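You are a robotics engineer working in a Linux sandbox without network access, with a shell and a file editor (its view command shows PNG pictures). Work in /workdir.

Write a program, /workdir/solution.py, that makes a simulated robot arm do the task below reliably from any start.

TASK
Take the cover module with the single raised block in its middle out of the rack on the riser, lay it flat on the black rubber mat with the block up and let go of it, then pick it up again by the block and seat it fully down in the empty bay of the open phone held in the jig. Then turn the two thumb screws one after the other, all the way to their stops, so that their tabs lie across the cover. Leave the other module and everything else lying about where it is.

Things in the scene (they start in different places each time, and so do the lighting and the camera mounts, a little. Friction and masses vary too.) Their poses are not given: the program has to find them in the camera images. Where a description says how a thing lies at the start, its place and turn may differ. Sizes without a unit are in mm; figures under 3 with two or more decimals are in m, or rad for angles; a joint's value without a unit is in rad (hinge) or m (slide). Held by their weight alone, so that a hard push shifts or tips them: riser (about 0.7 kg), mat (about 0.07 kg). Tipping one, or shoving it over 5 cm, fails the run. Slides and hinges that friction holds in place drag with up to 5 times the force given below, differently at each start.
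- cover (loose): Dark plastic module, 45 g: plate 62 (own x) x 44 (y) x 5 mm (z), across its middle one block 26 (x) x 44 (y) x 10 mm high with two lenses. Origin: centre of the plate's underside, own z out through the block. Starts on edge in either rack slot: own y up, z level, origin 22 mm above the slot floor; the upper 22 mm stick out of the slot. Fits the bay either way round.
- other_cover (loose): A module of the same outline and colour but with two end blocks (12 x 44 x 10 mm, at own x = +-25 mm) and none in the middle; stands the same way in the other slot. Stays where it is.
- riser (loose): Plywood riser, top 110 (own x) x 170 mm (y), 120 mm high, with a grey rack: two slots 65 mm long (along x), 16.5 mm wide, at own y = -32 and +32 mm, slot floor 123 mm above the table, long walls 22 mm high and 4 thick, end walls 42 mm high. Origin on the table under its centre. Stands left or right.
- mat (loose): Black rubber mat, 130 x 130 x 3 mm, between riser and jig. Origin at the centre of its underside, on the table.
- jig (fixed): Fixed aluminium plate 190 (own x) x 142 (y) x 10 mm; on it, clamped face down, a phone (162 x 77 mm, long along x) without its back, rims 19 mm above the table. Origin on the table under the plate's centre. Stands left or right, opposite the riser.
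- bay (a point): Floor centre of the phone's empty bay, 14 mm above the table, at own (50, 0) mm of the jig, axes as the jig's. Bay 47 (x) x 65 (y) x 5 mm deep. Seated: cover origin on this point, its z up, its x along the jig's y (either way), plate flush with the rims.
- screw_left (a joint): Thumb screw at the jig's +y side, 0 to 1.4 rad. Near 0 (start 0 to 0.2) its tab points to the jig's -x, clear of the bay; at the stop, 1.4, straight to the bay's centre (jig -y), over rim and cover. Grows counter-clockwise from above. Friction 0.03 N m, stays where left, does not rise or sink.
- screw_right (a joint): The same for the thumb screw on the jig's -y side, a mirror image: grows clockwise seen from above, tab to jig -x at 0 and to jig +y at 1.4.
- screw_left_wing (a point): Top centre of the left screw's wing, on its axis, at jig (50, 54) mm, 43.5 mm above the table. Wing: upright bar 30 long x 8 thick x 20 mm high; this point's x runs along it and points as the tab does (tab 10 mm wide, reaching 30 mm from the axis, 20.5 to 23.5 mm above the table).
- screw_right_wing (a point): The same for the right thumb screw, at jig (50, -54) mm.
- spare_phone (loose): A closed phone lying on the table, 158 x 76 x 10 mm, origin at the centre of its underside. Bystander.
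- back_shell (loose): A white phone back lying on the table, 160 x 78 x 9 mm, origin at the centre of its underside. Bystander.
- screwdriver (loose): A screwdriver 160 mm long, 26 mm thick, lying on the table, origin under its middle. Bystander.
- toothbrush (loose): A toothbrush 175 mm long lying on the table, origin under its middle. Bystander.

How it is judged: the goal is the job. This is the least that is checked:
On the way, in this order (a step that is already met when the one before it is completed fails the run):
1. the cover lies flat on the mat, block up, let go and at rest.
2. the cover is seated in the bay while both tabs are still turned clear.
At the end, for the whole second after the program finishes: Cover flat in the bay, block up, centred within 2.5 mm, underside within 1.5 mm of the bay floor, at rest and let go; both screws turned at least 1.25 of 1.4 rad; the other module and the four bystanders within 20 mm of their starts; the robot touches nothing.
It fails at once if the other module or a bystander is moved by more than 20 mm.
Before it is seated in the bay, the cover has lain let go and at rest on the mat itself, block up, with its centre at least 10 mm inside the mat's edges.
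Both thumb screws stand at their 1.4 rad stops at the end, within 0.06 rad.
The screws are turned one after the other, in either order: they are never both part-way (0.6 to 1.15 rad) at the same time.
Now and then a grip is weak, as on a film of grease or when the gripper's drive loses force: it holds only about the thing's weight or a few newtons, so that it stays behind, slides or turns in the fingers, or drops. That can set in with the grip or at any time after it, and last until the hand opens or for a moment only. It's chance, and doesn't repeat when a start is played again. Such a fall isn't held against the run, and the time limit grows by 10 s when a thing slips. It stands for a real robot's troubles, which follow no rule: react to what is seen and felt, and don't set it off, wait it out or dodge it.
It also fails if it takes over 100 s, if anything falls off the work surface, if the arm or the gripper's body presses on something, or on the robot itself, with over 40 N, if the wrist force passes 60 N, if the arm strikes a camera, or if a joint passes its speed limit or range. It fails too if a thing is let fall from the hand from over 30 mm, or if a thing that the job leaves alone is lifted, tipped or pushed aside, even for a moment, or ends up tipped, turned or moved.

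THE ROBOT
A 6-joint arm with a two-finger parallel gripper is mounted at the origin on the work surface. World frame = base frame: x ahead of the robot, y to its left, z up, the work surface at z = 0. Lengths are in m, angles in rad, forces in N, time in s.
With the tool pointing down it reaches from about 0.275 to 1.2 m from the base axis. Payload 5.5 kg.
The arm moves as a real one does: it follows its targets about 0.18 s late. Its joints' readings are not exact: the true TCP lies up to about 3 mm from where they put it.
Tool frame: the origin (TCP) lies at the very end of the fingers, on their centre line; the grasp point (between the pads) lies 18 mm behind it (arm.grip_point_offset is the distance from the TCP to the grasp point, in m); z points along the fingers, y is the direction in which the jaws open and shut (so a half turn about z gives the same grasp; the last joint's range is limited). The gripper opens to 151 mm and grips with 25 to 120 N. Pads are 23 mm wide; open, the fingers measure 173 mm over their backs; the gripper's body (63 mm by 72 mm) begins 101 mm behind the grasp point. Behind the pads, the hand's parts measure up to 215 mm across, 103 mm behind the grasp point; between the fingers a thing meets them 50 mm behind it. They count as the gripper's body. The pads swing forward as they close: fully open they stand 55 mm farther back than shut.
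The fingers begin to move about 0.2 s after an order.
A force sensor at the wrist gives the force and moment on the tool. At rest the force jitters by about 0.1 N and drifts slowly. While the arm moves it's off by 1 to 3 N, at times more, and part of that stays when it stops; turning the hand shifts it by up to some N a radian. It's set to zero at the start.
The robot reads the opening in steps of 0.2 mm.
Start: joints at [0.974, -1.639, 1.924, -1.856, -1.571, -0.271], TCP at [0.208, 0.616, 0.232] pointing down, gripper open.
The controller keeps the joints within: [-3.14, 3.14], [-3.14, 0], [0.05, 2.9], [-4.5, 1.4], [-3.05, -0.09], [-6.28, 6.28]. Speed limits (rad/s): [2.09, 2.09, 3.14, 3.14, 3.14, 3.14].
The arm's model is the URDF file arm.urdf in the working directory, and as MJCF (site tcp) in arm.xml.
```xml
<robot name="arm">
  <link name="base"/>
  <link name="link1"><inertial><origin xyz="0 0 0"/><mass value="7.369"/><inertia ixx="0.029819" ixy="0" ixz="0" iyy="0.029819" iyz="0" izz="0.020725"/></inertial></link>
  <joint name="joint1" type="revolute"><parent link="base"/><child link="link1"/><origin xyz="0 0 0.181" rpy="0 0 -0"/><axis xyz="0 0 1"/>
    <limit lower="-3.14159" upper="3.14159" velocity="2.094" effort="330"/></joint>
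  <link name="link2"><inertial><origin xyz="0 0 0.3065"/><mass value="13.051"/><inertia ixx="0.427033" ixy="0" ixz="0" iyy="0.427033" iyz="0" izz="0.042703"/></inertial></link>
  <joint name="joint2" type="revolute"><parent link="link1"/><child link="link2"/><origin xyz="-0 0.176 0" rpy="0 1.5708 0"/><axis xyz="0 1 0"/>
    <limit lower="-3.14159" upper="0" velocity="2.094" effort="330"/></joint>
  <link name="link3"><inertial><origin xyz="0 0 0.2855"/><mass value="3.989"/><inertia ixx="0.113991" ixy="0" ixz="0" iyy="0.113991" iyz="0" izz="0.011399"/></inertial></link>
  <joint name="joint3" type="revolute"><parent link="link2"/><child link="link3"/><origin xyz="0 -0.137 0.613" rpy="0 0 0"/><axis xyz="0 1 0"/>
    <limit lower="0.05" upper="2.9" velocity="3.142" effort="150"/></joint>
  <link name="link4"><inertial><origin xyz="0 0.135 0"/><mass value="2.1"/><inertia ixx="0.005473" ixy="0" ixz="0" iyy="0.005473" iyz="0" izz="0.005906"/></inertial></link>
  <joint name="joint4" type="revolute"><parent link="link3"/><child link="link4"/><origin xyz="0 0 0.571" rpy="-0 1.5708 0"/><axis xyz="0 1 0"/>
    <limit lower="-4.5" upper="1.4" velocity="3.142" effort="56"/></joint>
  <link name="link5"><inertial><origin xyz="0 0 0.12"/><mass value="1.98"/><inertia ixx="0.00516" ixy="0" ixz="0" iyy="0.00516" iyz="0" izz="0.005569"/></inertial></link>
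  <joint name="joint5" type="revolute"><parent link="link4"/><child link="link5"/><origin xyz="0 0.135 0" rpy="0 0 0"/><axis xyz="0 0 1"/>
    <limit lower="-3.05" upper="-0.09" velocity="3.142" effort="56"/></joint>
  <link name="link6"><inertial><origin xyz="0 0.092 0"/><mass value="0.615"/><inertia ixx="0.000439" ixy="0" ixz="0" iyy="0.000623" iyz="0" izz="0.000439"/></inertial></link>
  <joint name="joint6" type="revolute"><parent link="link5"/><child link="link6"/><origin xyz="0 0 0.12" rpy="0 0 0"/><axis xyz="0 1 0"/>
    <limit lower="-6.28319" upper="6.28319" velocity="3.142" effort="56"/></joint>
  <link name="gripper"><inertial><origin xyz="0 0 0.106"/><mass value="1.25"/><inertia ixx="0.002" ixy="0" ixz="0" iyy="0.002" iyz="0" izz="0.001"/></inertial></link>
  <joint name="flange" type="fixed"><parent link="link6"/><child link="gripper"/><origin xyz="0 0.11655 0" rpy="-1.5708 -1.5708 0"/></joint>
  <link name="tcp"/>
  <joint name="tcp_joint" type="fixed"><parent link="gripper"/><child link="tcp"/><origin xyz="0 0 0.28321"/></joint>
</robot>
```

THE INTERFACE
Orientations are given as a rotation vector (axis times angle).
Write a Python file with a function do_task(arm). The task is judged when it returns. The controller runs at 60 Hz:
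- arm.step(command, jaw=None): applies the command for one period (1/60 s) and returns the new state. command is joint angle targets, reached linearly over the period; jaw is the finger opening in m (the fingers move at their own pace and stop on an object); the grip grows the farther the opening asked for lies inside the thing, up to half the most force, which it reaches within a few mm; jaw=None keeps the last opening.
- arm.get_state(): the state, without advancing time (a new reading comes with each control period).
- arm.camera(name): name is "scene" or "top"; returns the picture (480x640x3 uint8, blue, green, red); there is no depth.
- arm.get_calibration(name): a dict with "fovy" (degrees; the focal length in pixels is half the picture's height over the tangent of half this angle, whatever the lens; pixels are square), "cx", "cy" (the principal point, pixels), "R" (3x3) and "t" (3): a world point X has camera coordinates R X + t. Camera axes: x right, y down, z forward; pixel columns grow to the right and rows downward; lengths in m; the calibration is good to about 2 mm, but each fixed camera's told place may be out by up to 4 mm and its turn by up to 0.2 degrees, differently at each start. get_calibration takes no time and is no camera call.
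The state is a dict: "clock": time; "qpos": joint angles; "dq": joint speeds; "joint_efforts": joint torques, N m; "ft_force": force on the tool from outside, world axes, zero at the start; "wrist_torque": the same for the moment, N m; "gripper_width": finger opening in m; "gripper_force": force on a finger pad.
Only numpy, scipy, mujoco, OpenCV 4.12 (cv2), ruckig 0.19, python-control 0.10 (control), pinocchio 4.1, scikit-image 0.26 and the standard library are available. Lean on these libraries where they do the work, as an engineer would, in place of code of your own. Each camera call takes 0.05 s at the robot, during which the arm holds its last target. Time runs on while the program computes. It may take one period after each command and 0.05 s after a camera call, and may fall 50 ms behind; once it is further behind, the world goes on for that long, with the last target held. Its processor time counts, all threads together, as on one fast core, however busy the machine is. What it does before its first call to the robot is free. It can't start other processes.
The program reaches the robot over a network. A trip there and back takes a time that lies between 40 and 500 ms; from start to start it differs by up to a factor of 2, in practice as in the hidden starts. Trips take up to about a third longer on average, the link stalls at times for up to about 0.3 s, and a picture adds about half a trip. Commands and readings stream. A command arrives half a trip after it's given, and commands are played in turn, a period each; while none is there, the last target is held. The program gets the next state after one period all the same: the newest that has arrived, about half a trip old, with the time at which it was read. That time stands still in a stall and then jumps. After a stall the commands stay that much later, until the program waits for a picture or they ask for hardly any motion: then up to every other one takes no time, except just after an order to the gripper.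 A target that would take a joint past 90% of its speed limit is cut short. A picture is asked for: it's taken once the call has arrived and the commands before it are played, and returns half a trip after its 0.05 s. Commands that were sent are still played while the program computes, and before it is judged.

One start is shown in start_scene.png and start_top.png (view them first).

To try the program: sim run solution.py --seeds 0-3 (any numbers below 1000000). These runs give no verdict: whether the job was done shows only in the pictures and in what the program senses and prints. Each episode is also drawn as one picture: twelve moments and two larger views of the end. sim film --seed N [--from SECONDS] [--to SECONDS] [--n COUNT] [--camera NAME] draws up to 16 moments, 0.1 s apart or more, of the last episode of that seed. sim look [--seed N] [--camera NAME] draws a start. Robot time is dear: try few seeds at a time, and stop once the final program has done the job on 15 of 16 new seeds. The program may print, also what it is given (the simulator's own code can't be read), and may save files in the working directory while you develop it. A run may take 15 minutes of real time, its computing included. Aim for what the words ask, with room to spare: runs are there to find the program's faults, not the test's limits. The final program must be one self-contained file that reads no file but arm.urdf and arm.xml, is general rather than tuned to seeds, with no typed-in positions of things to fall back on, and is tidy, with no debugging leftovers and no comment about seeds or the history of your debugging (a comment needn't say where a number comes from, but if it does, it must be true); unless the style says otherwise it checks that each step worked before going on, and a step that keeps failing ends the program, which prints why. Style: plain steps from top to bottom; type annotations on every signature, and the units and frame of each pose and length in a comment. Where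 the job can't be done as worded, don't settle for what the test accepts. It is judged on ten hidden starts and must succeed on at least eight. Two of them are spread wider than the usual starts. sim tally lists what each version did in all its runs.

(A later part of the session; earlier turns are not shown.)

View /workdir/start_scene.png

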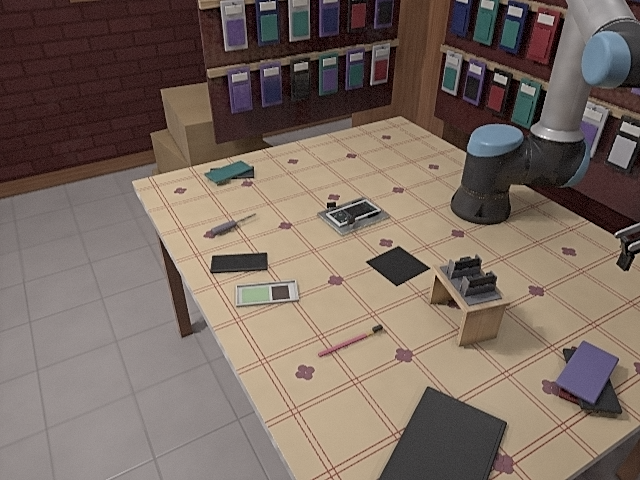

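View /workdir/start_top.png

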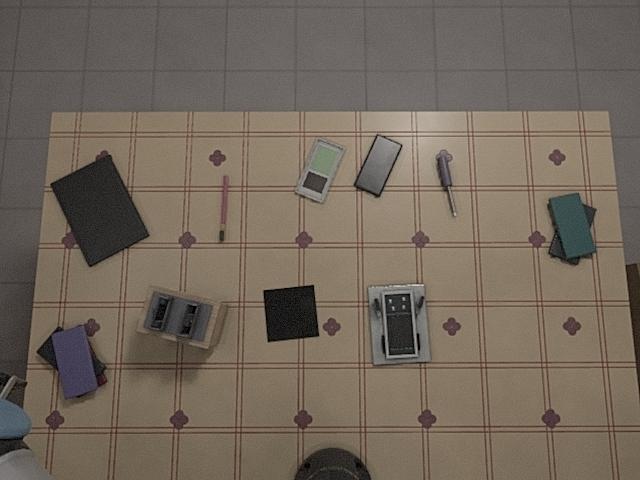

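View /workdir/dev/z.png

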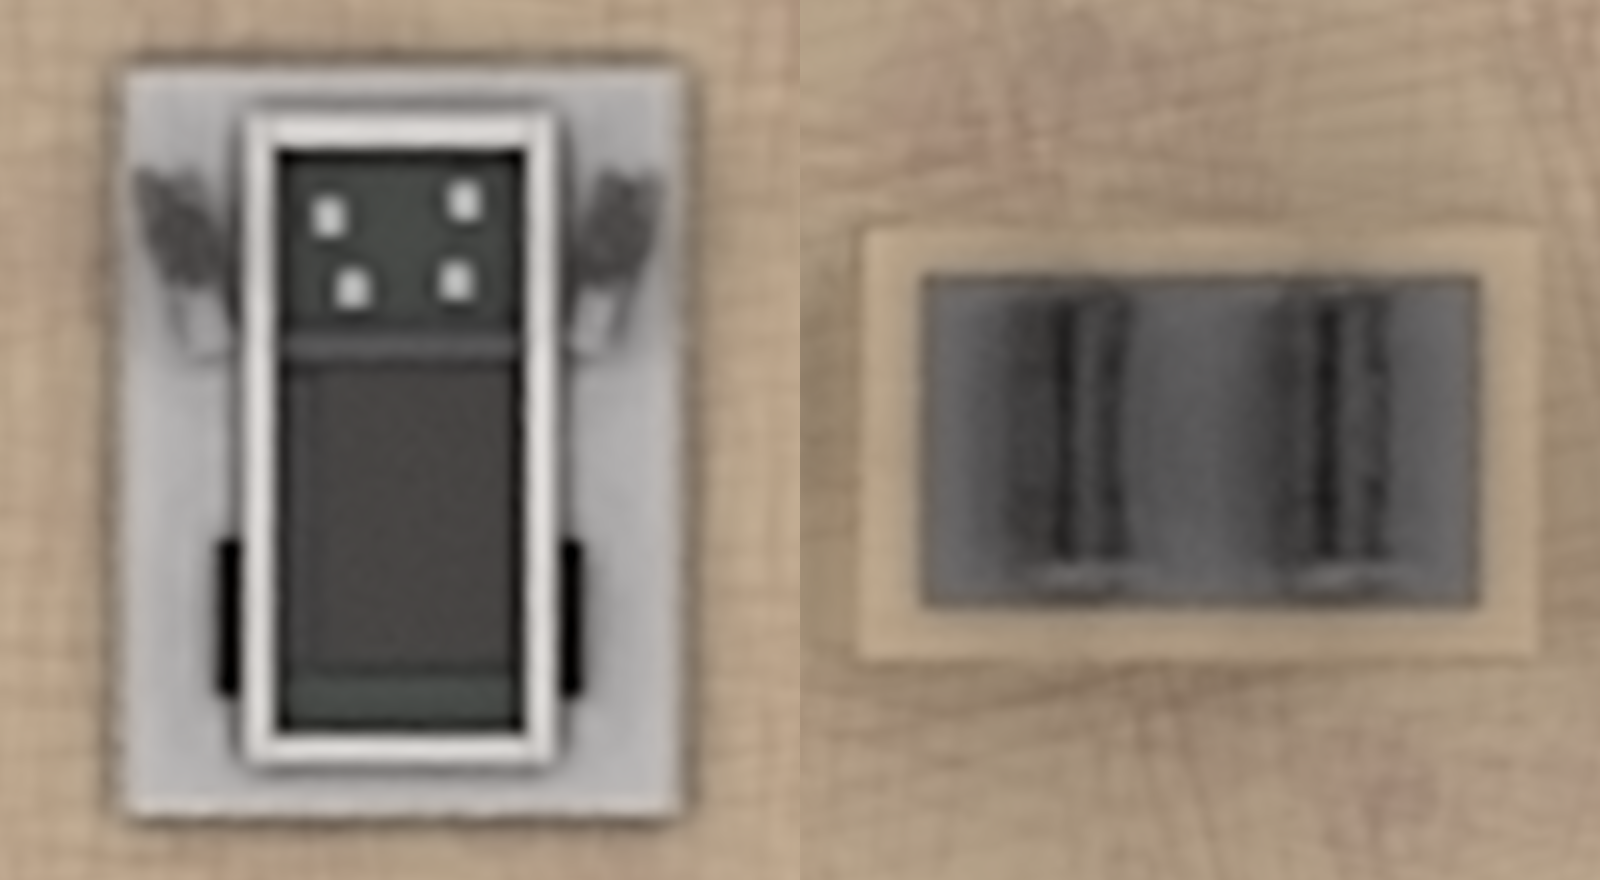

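```bash
cd /workdir; cat > dev/p0_head.py <<'E'
"""Move a cover module from its rack over the mat into a phone's bay and lock it with two thumb screws.

Units are m, rad, s and N unless a comment says mm. A pose is a 4x4 matrix that maps a thing's own
frame into the world frame (the robot's base frame), unless a comment names another frame.
"""
from __future__ import annotations

from dataclasses import dataclass
from typing import Any, Callable

import cv2
import mujoco
import numpy as np
from scipy.spatial.transform import Rotation

cv2.setNumThreads(1)

Array = np.ndarray
X, Y, Z = np.eye(3)


class StepFailed(Exception):
    """A step did not work; the message says why."""


def shift(x: float = 0.0, y: float = 0.0, z: float = 0.0) -> Array:
    """Pose that only moves, by x, y, z in m."""
    pose = np.eye(4)
    pose[:3, 3] = x, y, z
    return pose


def turn(axis: Array, angle: float) -> Array:
    """Pose that only turns, by an angle in rad about a unit axis through the origin."""
    pose = np.eye(4)
    pose[:3, :3] = cv2.Rodrigues(np.asarray(axis, float) * angle)[0]
    return pose


def yaw_of(pose: Array) -> float:
    """Heading of the pose's own x axis about the world's z, rad."""
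    return float(np.arctan2(pose[1, 0], pose[0, 0]))


def on_table(x: float, y: float, yaw: float) -> Array:
    """Upright pose on the work surface at world x, y (m) with a heading (rad)."""
    return shift(x, y) @ turn(Z, yaw)

E
cat > dev/p1_vision.py <<'E'

# ---------------------------------------------------------------- shapes of the things

@dataclass(frozen=True)
class Box:
    """One block of a thing's shape; blocks with the same paint look alike."""
    paint: str
    x: tuple[float, float]  # extents in mm, in the thing's own frame
    y: tuple[float, float]
    z: tuple[float, float]

    def corners(self) -> Array:
        """The eight corners in m, in the thing's own frame."""
        return np.array([(x, y, z) for x in self.x for y in self.y for z in self.z]) / 1000


MAT_SHAPE = [Box("rubber", (-65, 65), (-65, 65), (0, 3))]
JIG_SHAPE = [
    Box("plate", (-95, 95), (-71, 71), (0, 10)),
    Box("board", (26.5, 73.5), (-32.5, 32.5), (10, 14)),
    Box("divider", (20.5, 26.5), (-32.5, 32.5), (10, 19)),
    Box("battery", (-75, 20.5), (-32.5, 32.5), (10, 18)),
    Box("rim", (73.5, 81), (-32.5, 32.5), (10, 19)),
    Box("rim", (-81, -75), (-32.5, 32.5), (10, 19)),
    Box("rim", (-81, 81), (32.5, 38.5), (10, 19)),
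    Box("rim", (-81, 81), (-38.5, -32.5), (10, 19)),
    Box("clamp", (-65, -25), (38.5, 45), (10, 18)),
    Box("clamp", (-65, -25), (-45, -38.5), (10, 18)),
    Box("wing", (36, 64), (49, 59), (23.5, 43.5)),
    Box("wing", (36, 64), (-59, -49), (23.5, 43.5)),
]
COVER_SHAPE = [Box("plate", (-31, 31), (-22, 22), (0, 5)), Box("block", (-13, 13), (-22, 22), (5, 15))]


def riser_shape(slot: int, facing: int) -> list[Box]:
    """Riser with the cover in the slot at own y = 32 mm * slot and all blocks towards own y * facing."""
    boxes = [Box("wood", (-55, 55), (-85, 85), (110, 120)), Box("base", (-42, 42), (-70, 70), (120, 123))]
    for side in (1, -1):
        mid = 32 * side
        plate, block = (tuple(sorted(mid + facing * v for v in span)) for span in ((-7.5, -2.5), (-2.5, 7.5)))
        boxes += [Box("wall", (-32.5, 32.5), (mid + y, mid + y + 4), (123, 145)) for y in (-12.25, 8.25)]
        boxes += [Box("wall", (x, x + 4), (mid - 12.25, mid + 12.25), (123, 165)) for x in (-36.5, 32.5)]
        boxes += [Box("plate", (-31, 31), plate, (123, 167))]
        boxes += [Box("block", x, block, (123, 167)) for x in ([(-13, 13)] if side == slot else [(-31, -19), (19, 31)])]
    return boxes


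# ---------------------------------------------------------------- seeing

@dataclass
class View:
    """One camera's picture with its calibration."""
    picture: Array   # 480 x 640 x 2: log brightness, and warmth (log of red over blue)
    matrix: Array    # 3 x 3 camera matrix, pixels
    rotation: Array  # world to camera
    origin: Array    # the camera's place in the world, m

    def project(self, points: Array) -> Array:
        """Pixel column and row of world points (m)."""
        image = (points - self.origin) @ (self.matrix @ self.rotation).T
        return image[..., :2] / image[..., 2:]

    def rays(self, pixels: Array) -> Array:
        """World directions of the lines of sight through pixels (column, row)."""
        inverse = np.linalg.inv(self.matrix @ self.rotation)
        return pixels @ inverse[:, :2].T + inverse[:, 2]

    def plan(self, height: float) -> Array:
        """The picture redrawn on the plan grid, for the level plane at a world height (m)."""
        pixels = self.project(np.dstack([PLAN_X, PLAN_Y, np.full_like(PLAN_X, height)])).astype(np.float32)
        smooth = cv2.GaussianBlur(self.picture, (0, 0), 0.7)
        return cv2.remap(smooth, pixels, None, cv2.INTER_LINEAR, borderMode=cv2.BORDER_REPLICATE)


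PLAN_STEP = 0.004  # m; the plan grid spans the part of the table that is searched, in world x and y
PLAN_X, PLAN_Y = np.meshgrid(np.arange(0.16, 0.92, PLAN_STEP), np.arange(-0.62, 0.62, PLAN_STEP), indexing="ij")


def make_view(frames: list[Array], calibration: dict[str, Any]) -> View:
    """Average the frames of one camera into a View."""
    blue, green, red = cv2.split(np.mean(frames, axis=0, dtype=np.float32) + 20)
    picture = np.dstack([np.log((blue + 2 * green + red) / 4), np.log(red / blue)])
    focal = 240 / np.tan(np.radians(calibration["fovy"]) / 2)
    matrix = np.array([[focal, 0, calibration["cx"]], [0, focal, calibration["cy"]], [0, 0, 1]])
    rotation = np.asarray(calibration["R"])
    return View(picture, matrix, rotation, -rotation.T @ np.asarray(calibration["t"]))


def search_plan(layers: list[tuple[Array, list[tuple[float, ...]]]], size: float, span: float) -> tuple[Array, float]:
    """Pose on the table, and mean correlation, of the best match of flat patterns in plan pictures.

    A layer is a plan picture and its pattern: rectangles (x0, x1, y0, y1, value) in mm of the thing's own
    frame. The pattern is a square `size` m wide and is tried at headings within +-span/2 rad.
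    """
    half = round(size / 2 / PLAN_STEP)
    u, v = np.mgrid[-half:half + 1, -half:half + 1] * PLAN_STEP * 1000
    best_score, best_pose = -1.0, np.eye(4)
    for yaw in np.arange(-span / 2, span / 2, 0.1):
        x, y = np.cos(yaw) * u + np.sin(yaw) * v, np.cos(yaw) * v - np.sin(yaw) * u
        score = 0.0
        for plan, rectangles in layers:
            pattern = np.zeros(u.shape, np.float32)
            for x0, x1, y0, y1, value in rectangles:
                pattern[(x > x0) & (x < x1) & (y > y0) & (y < y1)] = value
            pattern = cv2.GaussianBlur(pattern, (0, 0), 0.6)
            score = score + cv2.matchTemplate(plan, pattern, cv2.TM_CCOEFF_NORMED) / len(layers)
        row, column = np.unravel_index(np.argmax(score), score.shape)
        if score[row, column] > best_score:
            best_score = float(score[row, column])
            best_pose = on_table(PLAN_X[row + half, 0], PLAN_Y[0, column + half], yaw)
    return best_pose, best_score


def window_round(view: View, pose: Array, shape: list[Box], margin: int = 3) -> tuple[Array, Array]:
    """Pixels (rows x columns x 2) of a window round a thing, and a mask of its outline plus a margin in pixels."""
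    outline = view.project(np.vstack([box.corners() for box in shape]) @ pose[:3, :3].T + pose[:3, 3])
    low = np.clip(outline.min(0) - margin - 3, 0, (630, 470)).astype(int)
    high = np.clip(outline.max(0) + margin + 4, low + 8, (640, 480)).astype(int)
    pixels = np.dstack(np.meshgrid(np.arange(low[0], high[0]), np.arange(low[1], high[1])))
    mask = np.zeros(pixels.shape[:2], np.uint8)
    cv2.fillConvexPoly(mask, cv2.convexHull(np.round(outline - low).astype(np.int32)), 1)
    return pixels, cv2.dilate(mask, np.ones((2 * margin + 1,) * 2, np.uint8)) > 0


def render(view: View, pose: Array, shape: list[Box], pixels: Array) -> tuple[Array, Array]:
    """Ray-cast a shape: the share each kind of face has in each pixel (the background first), and the world point seen."""
    rows, columns = pixels.shape[:2]
    fine = np.dstack(np.meshgrid(np.arange(3 * columns), np.arange(3 * rows))) / 3 - 1 / 3 + pixels[0, 0]
    rays = view.rays(fine)
    eye = (view.origin - pose[:3, 3]) @ pose[:3, :3]
    per_ray = (1 / (rays @ pose[:3, :3] + 1e-12)).astype(np.float32).transpose(2, 0, 1).copy()
    depth = np.full(fine.shape[:2], np.inf, np.float32)
    face = np.zeros(fine.shape[:2], int)
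    paints = sorted({box.paint for box in shape})
    for box in shape:
        corners = box.corners()
        spots = (view.project(corners @ pose[:3, :3].T + pose[:3, 3]) - pixels[0, 0]) * 3
        (c0, r0), (c1, r1) = np.maximum(spots.min(0), 0).astype(int), np.maximum(spots.max(0) + 3, 0).astype(int)
        part = np.s_[r0:r1, c0:c1]
        a, b = ((corners[i] - eye).astype(np.float32)[:, None, None] * per_ray[:, r0:r1, c0:c1] for i in (0, -1))
        enters = np.minimum(a, b)
        near = enters.max(0)
        hit = (near < np.maximum(a, b).min(0)) & (near < depth[part])
        depth[part][hit] = near[hit]
        face[part][hit] = 1 + 3 * paints.index(box.paint) + enters[:, hit].argmax(0)
    shares = np.zeros((rows * columns, 1 + 3 * len(paints)), np.float32)
    owner = np.arange(3 * rows)[:, None] // 3 * columns + np.arange(3 * columns) // 3
    shares.flat = np.bincount((owner * shares.shape[1] + face).ravel(), minlength=shares.size) / 9
    depth = np.where(np.isfinite(depth), depth, np.median(depth[np.isfinite(depth)]))[1::3, 1::3]
    return shares.reshape(rows, columns, -1), view.origin + depth[..., None] * rays[1::3, 1::3]


def detail(image: Array) -> Array:
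    """Keep the edges of an image: drop pixel noise and broad shadows."""
    return cv2.GaussianBlur(image, (0, 0), 0.7) - cv2.GaussianBlur(image, (0, 0), 2.5)


def fit(view: View, pose: Array, shape: list[Box], window: tuple[Array, Array], rounds: int) -> tuple[Array, float]:
    """Slide and turn a shape on the table until its rendering matches the picture; returns pose and misfit.

    The faces' shades are free (linear least squares), so the fit does not depend on the lighting.
    """
    pixels, mask = window
    seen = detail(view.picture[pixels[..., 1], pixels[..., 0]])[mask]
    weight = np.ones((len(seen), 1))
    for _ in range(rounds):
        shares, points = render(view, pose, shape, pixels)
        basis = detail(cv2.GaussianBlur(shares, (0, 0), 0.4))
        inside = basis[mask] * weight
        shades = np.linalg.solve(inside.T @ inside + 1e-3 * np.eye(basis.shape[2]), inside.T @ (seen * weight))
        drawn = basis @ shades
        error = seen - drawn[mask]
        weight = (1 + (error ** 2).sum(1, keepdims=True) / 0.06 ** 2) ** -0.5
        down, right = (slope[mask] for slope in np.gradient(drawn, axis=(0, 1)))
        points = points[mask]
        flows = [(view.project(points + 1e-4 * move) - view.project(points)) / 1e-4
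                 for move in (X, Y, np.cross(Z, points - pose[:3, 3]))]
        jacobian = np.stack([(-(right * f[:, :1] + down * f[:, 1:]) * weight).ravel() for f in flows], 1)
        dx, dy, dyaw = np.linalg.lstsq(jacobian, (error * weight).ravel(), rcond=None)[0]
        pose = shift(*pose[:3, 3]) @ on_table(dx, dy, dyaw) @ shift(*-pose[:3, 3]) @ pose
    return pose, float(-2 * np.log(weight).sum())


def refine(view: View, pose: Array, shape: list[Box]) -> Array:
    """A thing's pose as one camera sees it, from a guess that is good to about 10 mm."""
    for margin, rounds in ((5, 4), (3, 3)):
        pose, _ = fit(view, pose, shape, window_round(view, pose, shape, margin), rounds)
    return pose

E
cat > dev/t1.py <<'E'
import pickle,time,sys
exec(open('dev/p0_head.py').read()+open('dev/p1_vision.py').read())
truth=dict(zip(range(20),'LRRLRLRLLRRRLRLRLLRR'))
def P(p): return np.round([p[0,3]*1000,p[1,3]*1000,np.degrees(yaw_of(p))],1)
for s in range(20):
    d=pickle.load(open(f'data/s{s}.pkl','rb'))
    t0=time.process_time()
    top,sc=(make_view(d[n],d['cal'][n]) for n in('top','scene'))
    pl=top.plan(0.003); mat,sm=search_plan([(pl[...,0].copy(),[(-65,65,-65,65,-1)])],0.19,np.pi/2)
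    pl=top.plan(0.018); jig,sj=search_plan([(pl[...,0].copy(),[(-81,81,-38.5,38.5,.3),(-75,73.5,-32.5,32.5,-1)]),(pl[...,1].copy(),[(-95,95,-71,71,-1)])],0.22,np.pi)
    pl=top.plan(0.123);ps=sc.plan(0.123); rk=[(-42,42,-70,70,-1)]
    ris,sr=search_plan([(pl[...,1].copy(),rk),(ps[...,1].copy(),rk)],0.18,np.pi)
    t1=time.process_time()
    sh=riser_shape(1,-1)
    J=[refine(v,jig,JIG_SHAPE) for v in(top,sc)]; M=[refine(v,mat,MAT_SHAPE) for v in(top,sc)]; R=[refine(v,ris,sh) for v in(top,sc)]
    t2=time.process_time()
    cost=np.array([[fit(v,r,riser_shape(a,b),window_round(v,r,sh[2:],2),3)[1] for a in(1,-1) for b in(-1,1)] for v,r in zip((top,sc),R)])
    t3=time.process_time()
    print(s,truth[s],np.round([sm,sj,sr,t1-t0,t2-t1,t3-t2],2),'dJ',np.round(P(J[1])-P(J[0]),1),'dM',np.round(P(M[1])-P(M[0]),1),'dR',np.round(P(R[1])-P(R[0]),1),'coarse',np.round(P(ris)-P(R[0])),np.round(cost-cost.min(1,keepdims=True)).tolist(),cost.min(1).round())
E
OMP_NUM_THREADS=1 python dev/t1.py
```

```text
0 L [0.96 0.88 0.88 0.32 0.61 0.25] dJ [ 1.2 -0.1  0.1] dM [0.5 0.2 0.4] dR [-1.  -0.7 -0.1] coarse [-0.  1.  1.] [[311.0, 463.0, 0.0, 398.0], [366.0, 351.0, 0.0, 349.0]] [1729. 1244.]
1 R [0.97 0.83 0.87 0.27 0.58 0.22] dJ [1.7 0.2 0.4] dM [ 5.6  2.7 -0.3] dR [ 4.5 -0.1  0.6] coarse [-0. -1. -2.] [[28.0, 183.0, 0.0, 102.0], [0.0, 173.0, 216.0, 170.0]] [1151. 1117.]
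2 R [0.97 0.87 0.87 0.24 0.53 0.25] dJ [-3.5  2.6  0. ] dM [-3.1 -0.1  0.2] dR [-3.3  2.8 -0.5] coarse [-4. -0. -1.] [[28.0, 0.0, 40.0, 124.0], [0.0, 322.0, 279.0, 220.0]] [1748. 1481.]
3 L [0.97 0.84 0.88 0.26 0.42 0.16] dJ [1.5 2.9 0.4] dM [ 0.6  2.2 -0.3] dR [ 0.4  1.1 -0.5] coarse [-1. -1. -1.] [[0.0, 74.0, 73.0, 73.0], [194.0, 118.0, 0.0, 141.0]] [1056.  639.]
4 R [0.97 0.88 0.79 0.22 0.39 0.18] dJ [-3.7 -7.4  0.1] dM [-3.2 -4.5 -0.2] dR [-3.8 -2.   0.3] coarse [-2.  1. -1.] [[201.0, 204.0, 0.0, 233.0], [0.0, 359.0, 294.0, 372.0]] [1205.  967.]
5 L [0.96 0.88 0.84 0.25 0.49 0.25] dJ [ 3.6 -5.   0.1] dM [ 2.4 -2.5 -1.2] dR [ 0.6 -2.1 -0.4] coarse [-0.  1. -4.] [[0.0, 236.0, 79.0, 145.0], [249.0, 249.0, 0.0, 218.0]] [1544. 1907.]
6 R [0.98 0.87 0.85 0.24 0.46 0.22] dJ [ 3.2 -1.6  0.1] dM [ 2.8 -0.1 -0.5] dR [ 2.6 -0.2  0.1] coarse [2. 2. 0.] [[0.0, 358.0, 71.0, 363.0], [0.0, 409.0, 310.0, 384.0]] [ 921. 1332.]
7 L [0.98 0.86 0.9  0.21 0.46 0.18] dJ [0.8 2.  0. ] dM [-1.   0.2 -0.1] dR [-2.6  2.5 -0.8] coarse [-2.  1. -1.] [[17.0, 122.0, 33.0, 0.0], [218.0, 206.0, 0.0, 211.0]] [1344.  608.]
8 L [0.96 0.85 0.85 0.25 0.48 0.26] dJ [ 4.4 -1.7  0. ] dM [ 3.4  1.  -0.8] dR [5.3 0.3 0.5] coarse [ 0.  0. -2.] [[0.0, 248.0, 175.0, 203.0], [60.0, 194.0, 0.0, 209.0]] [1139. 1433.]
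9 R [0.95 0.83 0.82 0.3  0.6  0.23] dJ [-4.1  1.   0.2] dM [-2.3 -0.7  0.5] dR [-2.1  2.6 -0.2] coarse [-3.  1. -1.] [[4.0, 62.0, 0.0, 58.0], [0.0, 202.0, 235.0, 138.0]] [1111.  937.]
10 R [0.95 0.85 0.81 0.3  0.57 0.25] dJ [ 1.3  4.  -0.1] dM [ 1.8  5.2 -0.1] dR [ 3.3  0.2 -0.2] coarse [ 2. -1. -4.] [[0.0, 86.0, 17.0, 114.0], [0.0, 372.0, 387.0, 366.0]] [ 977. 1021.]
11 R [0.97 0.86 0.82 0.31 0.58 0.27] dJ [ 4.7 -3.2  0.6] dM [ 4.4 -1.6 -0.2] dR [ 4.5 -0.9  0.2] coarse [ 1. -3.  0.] [[26.0, 193.0, 0.0, 177.0], [0.0, 682.0, 169.0, 650.0]] [1271. 2637.]
12 L [0.97 0.87 0.76 0.3  0.61 0.22] dJ [ 3.7 -1.3  0.3] dM [ 2.7  0.  -0.7] dR [ 3.4  0.5 -0.6] coarse [ 2. -1.  1.] [[0.0, 302.0, 64.0, 283.0], [179.0, 118.0, 0.0, 139.0]] [1760.  688.]
13 R [0.98 0.77 0.83 0.27 0.5  0.16] dJ [ 0.3  4.8 -0.5] dM [-7.1 -4.1 -0.1] dR [-6.  -4.6 -1.3] coarse [-4. -1. -3.] [[41.0, 71.0, 0.0, 53.0], [0.0, 187.0, 94.0, 156.0]] [687. 937.]
14 L [0.96 0.85 0.84 0.22 0.43 0.17] dJ [-2.7 -1.5 -0.2] dM [ 3.1  5.6 -0.1] dR [ 2.7  7.3 -0.1] coarse [2. 2. 1.] [[0.0, 232.0, 36.0, 193.0], [209.0, 209.0, 0.0, 192.0]] [1548.  633.]
15 R [0.96 0.85 0.88 0.22 0.41 0.19] dJ [-0.5  4.   0.1] dM [2.3 4.4 0.4] dR [ 2.   7.3 -0.3] coarse [ 1.  2. -0.] [[0.0, 95.0, 1.0, 146.0], [0.0, 494.0, 388.0, 431.0]] [ 763. 2206.]
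16 L [0.98 0.87 0.78 0.22 0.54 0.18] dJ [1.9 0.9 1.6] dM [ 1.6 -1.4  0.5] dR [ 1.5  2.  -1.1] coarse [ 3. -0.  1.] [[0.0, 326.0, 28.0, 278.0], [0.0, 104.0, 19.0, 76.0]] [1843. 1828.]
17 L [0.97 0.86 0.84 0.26 0.52 0.21] dJ [ 2.8 -2.3  0.3] dM [ 4.7 -0.2 -0.2] dR [-0.3 -0.1 -0.3] coarse [-0.  2.  0.] [[91.0, 232.0, 0.0, 189.0], [38.0, 151.0, 0.0, 69.0]] [1066. 2278.]
18 R [0.96 0.87 0.84 0.27 0.44 0.14] dJ [-3.2 -1.8  0.5] dM [1.7 2.6 0.5] dR [4.2 9.4 0. ] coarse [ 2.  2. -1.] [[7.0, 126.0, 0.0, 173.0], [0.0, 272.0, 145.0, 195.0]] [1247.  737.]
19 R [0.97 0.88 0.74 0.22 0.37 0.14] dJ [-3.6 -1.1  0.3] dM [-2.8 -0.8 -0.5] dR [-0.6  4.7 -1.3] coarse [ 2.  2. -1.] [[0.0, 125.0, 18.0, 112.0], [0.0, 144.0, 106.0, 94.0]] [2623. 1045.]
```

```bash
cd /workdir; python - <<'E'
s=open('dev/p1_vision.py').read()
s=s.replace('''        boxes += [Box("plate", (-31, 31), plate, (123, 167))]
        boxes += [Box("block", x, block, (123, 167))''','''        boxes += [Box("slot", (-32.5, 32.5), (mid - 8.25, mid + 8.25), (123, 140))]
        boxes += [Box("module", (-31, 31), plate, (123, 167))]
        boxes += [Box("module", x, block, (123, 167))''')
open('dev/p1_vision.py','w').write(s)
E
cat > dev/t2.py <<'E'
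import pickle,time,sys
exec(open('dev/p0_head.py').read()+open('dev/p1_vision.py').read())
truth=dict(zip(range(20),[{'L':-1,'R':1}[c] for c in 'LRRLRLRLLRRRLRLRLLRR']))
out=[]
for s in range(20):
    d=pickle.load(open(f'data/s{s}.pkl','rb'))
    top,sc=(make_view(d[n],d['cal'][n]) for n in('top','scene'))
    pl=top.plan(0.123);ps=sc.plan(0.123); rk=[(-42,42,-70,70,-1)]
    ris,sr=search_plan([(pl[...,1].copy(),rk),(ps[...,1].copy(),rk)],0.18,np.pi)
    sh=riser_shape(1,-1); t=truth[s]
    R=[refine(v,ris,sh) for v in(top,sc)]
    res=[[fit(v,r,riser_shape(a,b),window_round(v,r,sh[2:],2),3) for a in(t,-t) for b in(-1,1)] for v,r in zip((top,sc),R)]
    cost=np.array([[c for p,c in r] for r in res])
    print(s,t,np.round(cost-cost[:,:1]).tolist(),cost.min(1).round())
    row=[]
    for v,r in zip((top,sc),res):
        p=r[0][0]; u=v.project(p[:3,3]+[0,0,.14]).astype(int); px=np.dstack(np.meshgrid(np.arange(u[0]-36,u[0]+36),np.arange(u[1]-26,u[1]+26)))
        A,_=render(v,p,riser_shape(t,-1),px); im=v.picture[px[...,1],px[...,0],0]
        c=np.linalg.lstsq(A.reshape(-1,A.shape[2]),im.ravel(),rcond=1e-4)[0]
        row+=[im,A@c]
    if s in(0,1,6,7,13,16,19): out.append(np.hstack(row))
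cv2.imwrite('dev/z.png',cv2.resize(((np.vstack(out)-3.4)*130).clip(0,255).astype('u1'),None,fx=5,fy=5,interpolation=cv2.INTER_CUBIC))
E
OMP_NUM_THREADS=1 python dev/t2.py
```

View /workdir/dev/z.png

```text
0 -1 [[0.0, 414.0, 314.0, 500.0], [0.0, 324.0, 364.0, 318.0]] [1654. 1269.]
1 1 [[0.0, 188.0, 180.0, 287.0], [0.0, 177.0, 260.0, 119.0]] [1069. 1092.]
2 1 [[0.0, 193.0, 289.0, 340.0], [0.0, 305.0, 307.0, 221.0]] [1534. 1492.]
3 -1 [[0.0, -40.0, 66.0, -9.0], [0.0, 155.0, 234.0, 129.0]] [1066.  637.]
4 1 [[0.0, 272.0, 199.0, 310.0], [0.0, 359.0, 404.0, 357.0]] [1143.  982.]
5 -1 [[0.0, 224.0, 169.0, 323.0], [0.0, 209.0, 295.0, 240.0]] [1452. 1922.]
6 1 [[0.0, 424.0, 96.0, 435.0], [0.0, 406.0, 402.0, 380.0]] [ 868. 1341.]
7 -1 [[0.0, 187.0, 254.0, 245.0], [0.0, 221.0, 234.0, 210.0]] [1213.  611.]
8 -1 [[0.0, 246.0, 209.0, 292.0], [0.0, 217.0, 69.0, 204.0]] [1079. 1445.]
9 1 [[0.0, 38.0, 109.0, 136.0], [0.0, 197.0, 244.0, 100.0]] [1053.  947.]
10 1 [[0.0, 181.0, 74.0, 201.0], [0.0, 367.0, 453.0, 366.0]] [ 701. 1026.]
11 1 [[0.0, 327.0, 255.0, 312.0], [0.0, 636.0, 163.0, 620.0]] [1115. 2657.]
12 -1 [[0.0, 253.0, 262.0, 335.0], [0.0, 151.0, 163.0, 127.0]] [1709.  680.]
13 1 [[0.0, 51.0, 139.0, 118.0], [0.0, 198.0, 152.0, 153.0]] [691. 935.]
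14 -1 [[0.0, 159.0, 197.0, 297.0], [0.0, 193.0, 244.0, 193.0]] [1522.  640.]
15 1 [[0.0, 164.0, 153.0, 205.0], [0.0, 486.0, 449.0, 368.0]] [ 701. 2215.]
16 -1 [[0.0, 337.0, 394.0, 475.0], [0.0, 58.0, -2.0, 63.0]] [1655. 1863.]
17 -1 [[0.0, 249.0, 162.0, 346.0], [0.0, 44.0, 33.0, 147.0]] [ 961. 2282.]
18 1 [[0.0, 222.0, 307.0, 346.0], [0.0, 253.0, 186.0, 204.0]] [971. 742.]
19 1 [[0.0, 277.0, 254.0, 480.0], [0.0, 160.0, 97.0, 127.0]] [2132. 1047.]
```

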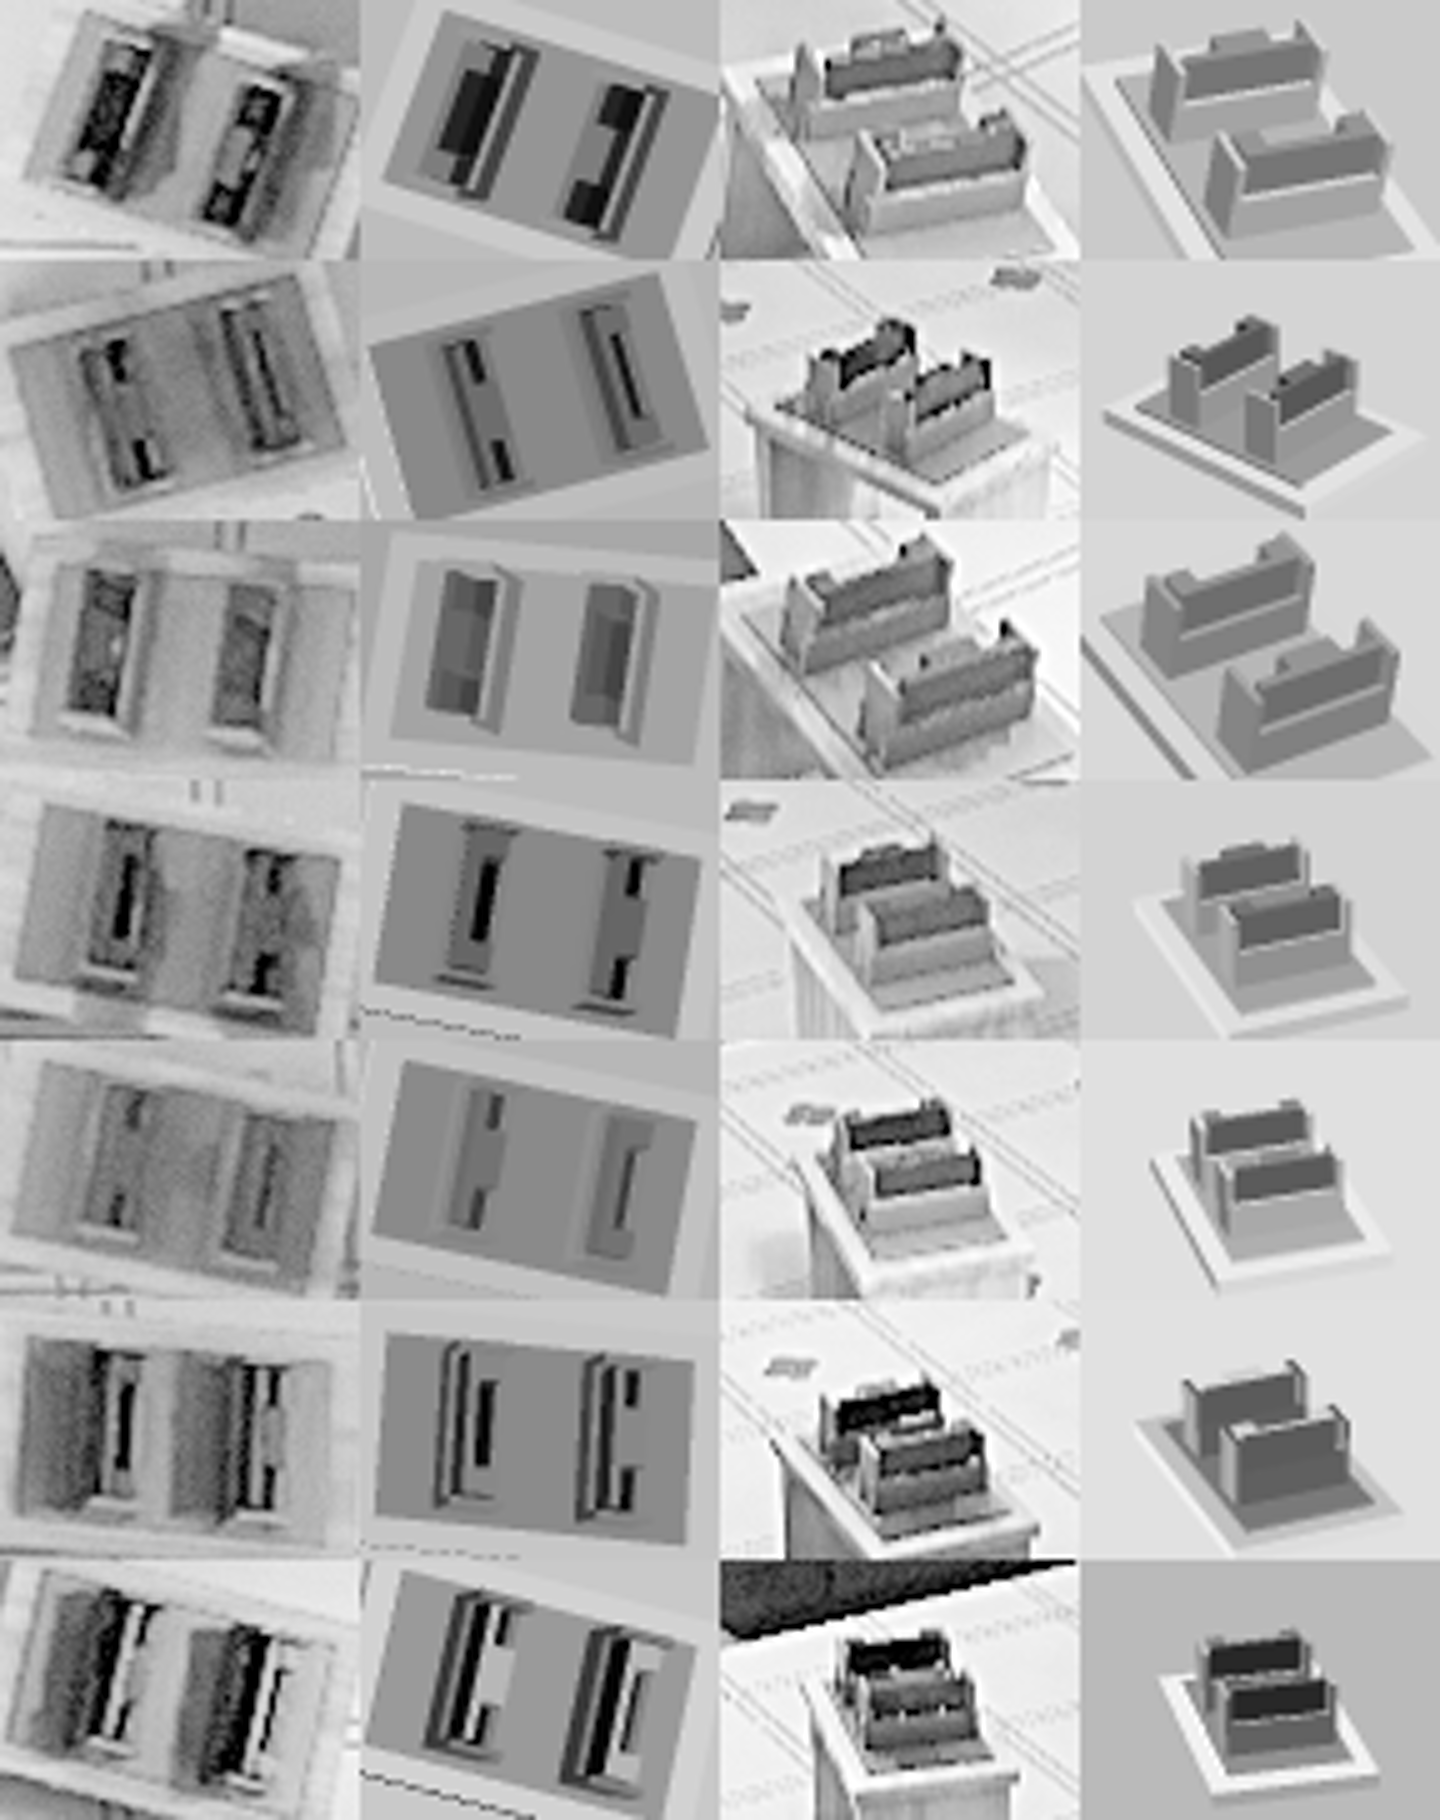

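```bash
cd /workdir; cat > dev/p2_robot0.py <<'E'

PERIOD = 1 / 60
JOINT_SPEEDS = np.array([2.09, 2.09, 3.14, 3.14, 3.14, 3.14])
DOWN = turn(X, np.pi)
class Robot:
    def __init__(self, arm):
        self.arm = arm
        self.model = mujoco.MjModel.from_xml_path("arm.xml")
        self.data = mujoco.MjData(self.model)
        self.state = arm.get_state()
        self.joints = np.array(self.state["qpos"])
        self.target = self.forward(self.joints)
        self.jaw = self.state["gripper_width"]
    def forward(self, joints):
        self.data.qpos[:] = joints
        mujoco.mj_kinematics(self.model, self.data)
        pose = shift(*self.data.site_xpos[0]); pose[:3, :3] = self.data.site_xmat[0].reshape(3, 3)
        return pose
    def inverse(self, pose, joints):
        jacobian = np.zeros((6, 6))
        for _ in range(30):
            now = self.forward(joints)
            error = np.r_[pose[:3, 3] - now[:3, 3], Rotation.from_matrix(pose[:3, :3] @ now[:3, :3].T).as_rotvec()]
            if np.abs(error).max() < 1e-6: return joints
            mujoco.mj_comPos(self.model, self.data)
            mujoco.mj_jacSite(self.model, self.data, jacobian[:3], jacobian[3:], 0)
            joints = joints + np.linalg.solve(jacobian, error)
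        raise StepFailed("ik")
    def tcp(self): return self.forward(self.state["qpos"])
    def tick(self, pose=None):
        if pose is not None:
            self.joints = self.inverse(pose, self.joints); self.target = pose
        self.state = self.arm.step(self.joints, jaw=self.jaw)
    def wait(self, t):
        for _ in range(round(t*60)): self.tick()
    def move(self, goal, T):
        a = self.target; rv = Rotation.from_matrix(goal[:3,:3]@a[:3,:3].T).as_rotvec(); n=round(T*60)
        for i in range(1,n+1):
            u=i/n; s=u**3*(10-15*u+6*u*u)
            p=turn(rv,s)@a; p[:3,3]=a[:3,3]+s*(goal[:3,3]-a[:3,3]); self.tick(p)
    def touch(self, d, v, thr, dist):
        self.wait(0.5); f0=self.state['ft_force'].copy(); a=self.target
        for i in range(int(dist/v*60)):
            self.tick(shift(*(d*v*i/60))@a)
            if (f0-self.state['ft_force'])@d>thr: break
        p=self.tcp(); print('touch',self.state['clock'],p[:3,3].round(4),self.state['gripper_width'],'cmd',self.target[:3,3].round(4))
        self.tick(p); self.wait(0.6); return p
E
cat > dev/wrap.py <<'E'

import pickle as _pk
class _Log:
    def __init__(s,arm): s.a=arm; s.rows=[]; s.pics=[]; s.grip_point_offset=arm.grip_point_offset
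    def step(s,c,jaw=None):
        st=s.a.step(c,jaw=jaw); s.rows.append((np.array(c),jaw,st)); return st
    def get_state(s): return s.a.get_state()
    def get_calibration(s,n): return s.a.get_calibration(n)
    def camera(s,n):
        im=s.a.camera(n); s.pics.append((s.a.get_state()['clock'],n,im)); return im
_inner=do_task
def do_task(arm):
    l=_Log(arm)
    try: _inner(l)
    finally:
        cal={n:arm.get_calibration(n) for n in('top','scene')}
        f=f'data/log_{int(abs(cal["top"]["t"][0])*1e8)}.pkl'
        _pk.dump(dict(rows=l.rows,pics=l.pics,cal=cal),open(f,'wb')); print('FILE',f)
E
cat > dev/run.sh <<'E'
#!/bin/bash
# run.sh program seeds
cd /workdir; cat $1 dev/wrap.py > dev/_run.py; sim run dev/_run.py --seeds $2 > dev/last.log
awk '/^seed/{s=$2; sub(":","",s)} /FILE/{print "mv "$2" data/L"s".pkl"}' dev/last.log | sh; grep -v FILE dev/last.log
E
chmod +x dev/run.sh
cat > dev/e1.py <<'E'
def do_task(arm):
    r=Robot(arm); top=make_view([arm.camera('top')],arm.get_calibration('top'))
    pl=top.plan(0.018); jig,sj=search_plan([(pl[...,0].copy(),[(-81,81,-38.5,38.5,.3),(-75,73.5,-32.5,32.5,-1)]),(pl[...,1].copy(),[(-95,95,-71,71,-1)])],0.22,np.pi)
    jig=refine(top,jig,JIG_SHAPE); print(jig)
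    r.jaw=0.0
    P=jig@shift(-0.2,0,0.0)
    r.move(shift(z=.22)@P@DOWN,2.5); r.move(shift(z=.008)@P@DOWN,1.2)
    for w,v in ((0.0,.01),(0.015,.005),(0.026,0.01),(0.04,0.015),(0.062,0.01),(0.08,0.01)):
        r.jaw=w; r.wait(0.5)
        p=r.touch(-Z,v,3,0.03); r.move(shift(z=.003)@p,0.3)
    r.move(shift(z=.05)@r.target,0.8); r.jaw=0; r.wait(1.2)
    r.move(jig@shift(0.05,0,0.05)@DOWN,1.0); r.move(jig@shift(0.05,0,0.022)@DOWN,.6)
    p=r.touch(-Z,.01,3,0.03); c=shift(z=.002)@p; r.move(c,0.3)
    for d in (jig[:3,0],jig[:3,1]):
        for sg,dist in((1,1),(-1,1)):
            r.move(shift(*(sg*d*(0.003 if d is not None else 0)))@c,0.4)
            p=r.touch(sg*d,0.012,3,0.03); print((np.linalg.inv(jig)@p)[:3,3].round(4))
    r.move(c,.4); r.move(shift(z=.05)@c,0.6)
E
cat dev/p0_head.py dev/p1_vision.py dev/p2_robot0.py dev/e1.py > dev/_e.py; time dev/run.sh dev/_e.py 1
cat > dev/plot.py <<'E'
import pickle,sys,numpy as np,cv2,mujoco
m=mujoco.MjModel.from_xml_path('/workdir/arm.xml');D=mujoco.MjData(m)
def fk(q):
    D.qpos[:]=q; mujoco.mj_kinematics(m,D); R=D.site_xmat[0].reshape(3,3); return np.r_[D.site_xpos[0]*1000,np.arctan2(R[1,0],R[0,0])]
def load(s):
    d=pickle.load(open(f'/workdir/data/L{s}.pkl','rb')); R=d['rows']
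    g=lambda k:np.array([r[2][k] for r in R])
    return dict(t=g('clock'),p=np.array([fk(r[2]['qpos']) for r in R]),c=np.array([fk(r[0]) for r in R]),f=g('ft_force'),m=g('wrist_torque'),w=g('gripper_width')*1000,gf=g('gripper_force'),jaw=np.array([r[1] for r in R],float)*1000,q=g('qpos'))
if __name__=='__main__':
    L=load(sys.argv[1]); t0,t1=map(float,sys.argv[2:4]); k=(L['t']>=t0)&(L['t']<=t1); t=L['t'][k]
    panels=[('x',[L['p'][k,0],L['c'][k,0]]),('y',[L['p'][k,1],L['c'][k,1]]),('z',[L['p'][k,2],L['c'][k,2]]),('yaw',[L['p'][k,3],L['c'][k,3]]),('F',list(L['f'][k].T)),('M',list(L['m'][k].T)),('w',[L['w'][k],L['jaw'][k]]),('gf',[L['gf'][k]])]
    W,H=1700,190; im=np.full((H*len(panels),W+80,3),255,'u1')
    for i,(n,ys) in enumerate(panels):
        lo,hi=np.nanmin(ys),np.nanmax(ys)+1e-6
        for v in np.linspace(lo,hi,5):
            y=int(i*H+H-15-(v-lo)/(hi-lo)*(H-30)); cv2.line(im,(80,y),(W+80,y),(225,)*3); cv2.putText(im,f'{v:.2f}',(0,y+4),0,.45,(0,0,0))
        for tt in np.arange(np.ceil(t0),t1,1 if t1-t0<45 else 5):
            x=int(80+(tt-t0)/(t1-t0)*W); cv2.line(im,(x,i*H),(x,i*H+H),(225,)*3); cv2.putText(im,f'{tt:.0f}',(x,i*H+H-2),0,.4,(0,0,0))
        for y,c in zip(ys,((0,0,220),(0,150,0),(220,0,0))):
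            cv2.polylines(im,[np.c_[80+(t-t0)/(t1-t0)*W,i*H+H-15-(y-lo)/(hi-lo)*(H-30)].astype('i4')],False,c,1,cv2.LINE_AA)
        cv2.putText(im,n,(85,i*H+25),0,.7,(0,0,0),2)
    cv2.imwrite('/workdir/dev/z.png',im)
E
python dev/plot.py 1 4 40; ls -t pics | head -3
```

View /workdir/dev/z.png

```text
seed 1: stopped at 6.22 s: the force at the wrist passed 60 N (6.22 s, 0.13 s of it while the program computed)
  peaks (forces smoothed over 0.04 s; joint_speed as a share of its limit): {'wrist_N': 62.95, 'joint_speed': 0.23}
  printed:
    [[ 0.99843142  0.05598845  0.          0.50116805]
     [-0.05598845  0.99843142  0.          0.35178932]
     [ 0.          0.          1.          0.        ]
     [ 0.          0.          0.          1.        ]]
    touch 6.1167 [ 3.015e-01  3.630e-01 -1.000e-04] 0.0 cmd [ 0.3015  0.363  -0.0032]
seed 1 drawn, picture: /workdir/pics/film_21_1.png
1 run
film_21_1.png
look_13.png
look_12.png

real	0m10.663s
user	0m0.073s
sys	0m0.015s
Traceback (most recent call last):
  File "/workdir/dev/plot.py", line 10, in <module>
    L=load(sys.argv[1]); t0,t1=map(float,sys.argv[2:4]); k=(L['t']>=t0)&(L['t']<=t1); t=L['t'][k]
  File "/workdir/dev/plot.py", line 6, in load
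    d=pickle.load(open(f'/workdir/data/L{s}.pkl','rb')); R=d['rows']
                  ~~~~^^^^^^^^^^^^^^^^^^^^^^^^^^^^^^^^
FileNotFoundError: [Errno 2] No such file or directory: '/workdir/data/L1.pkl'
```

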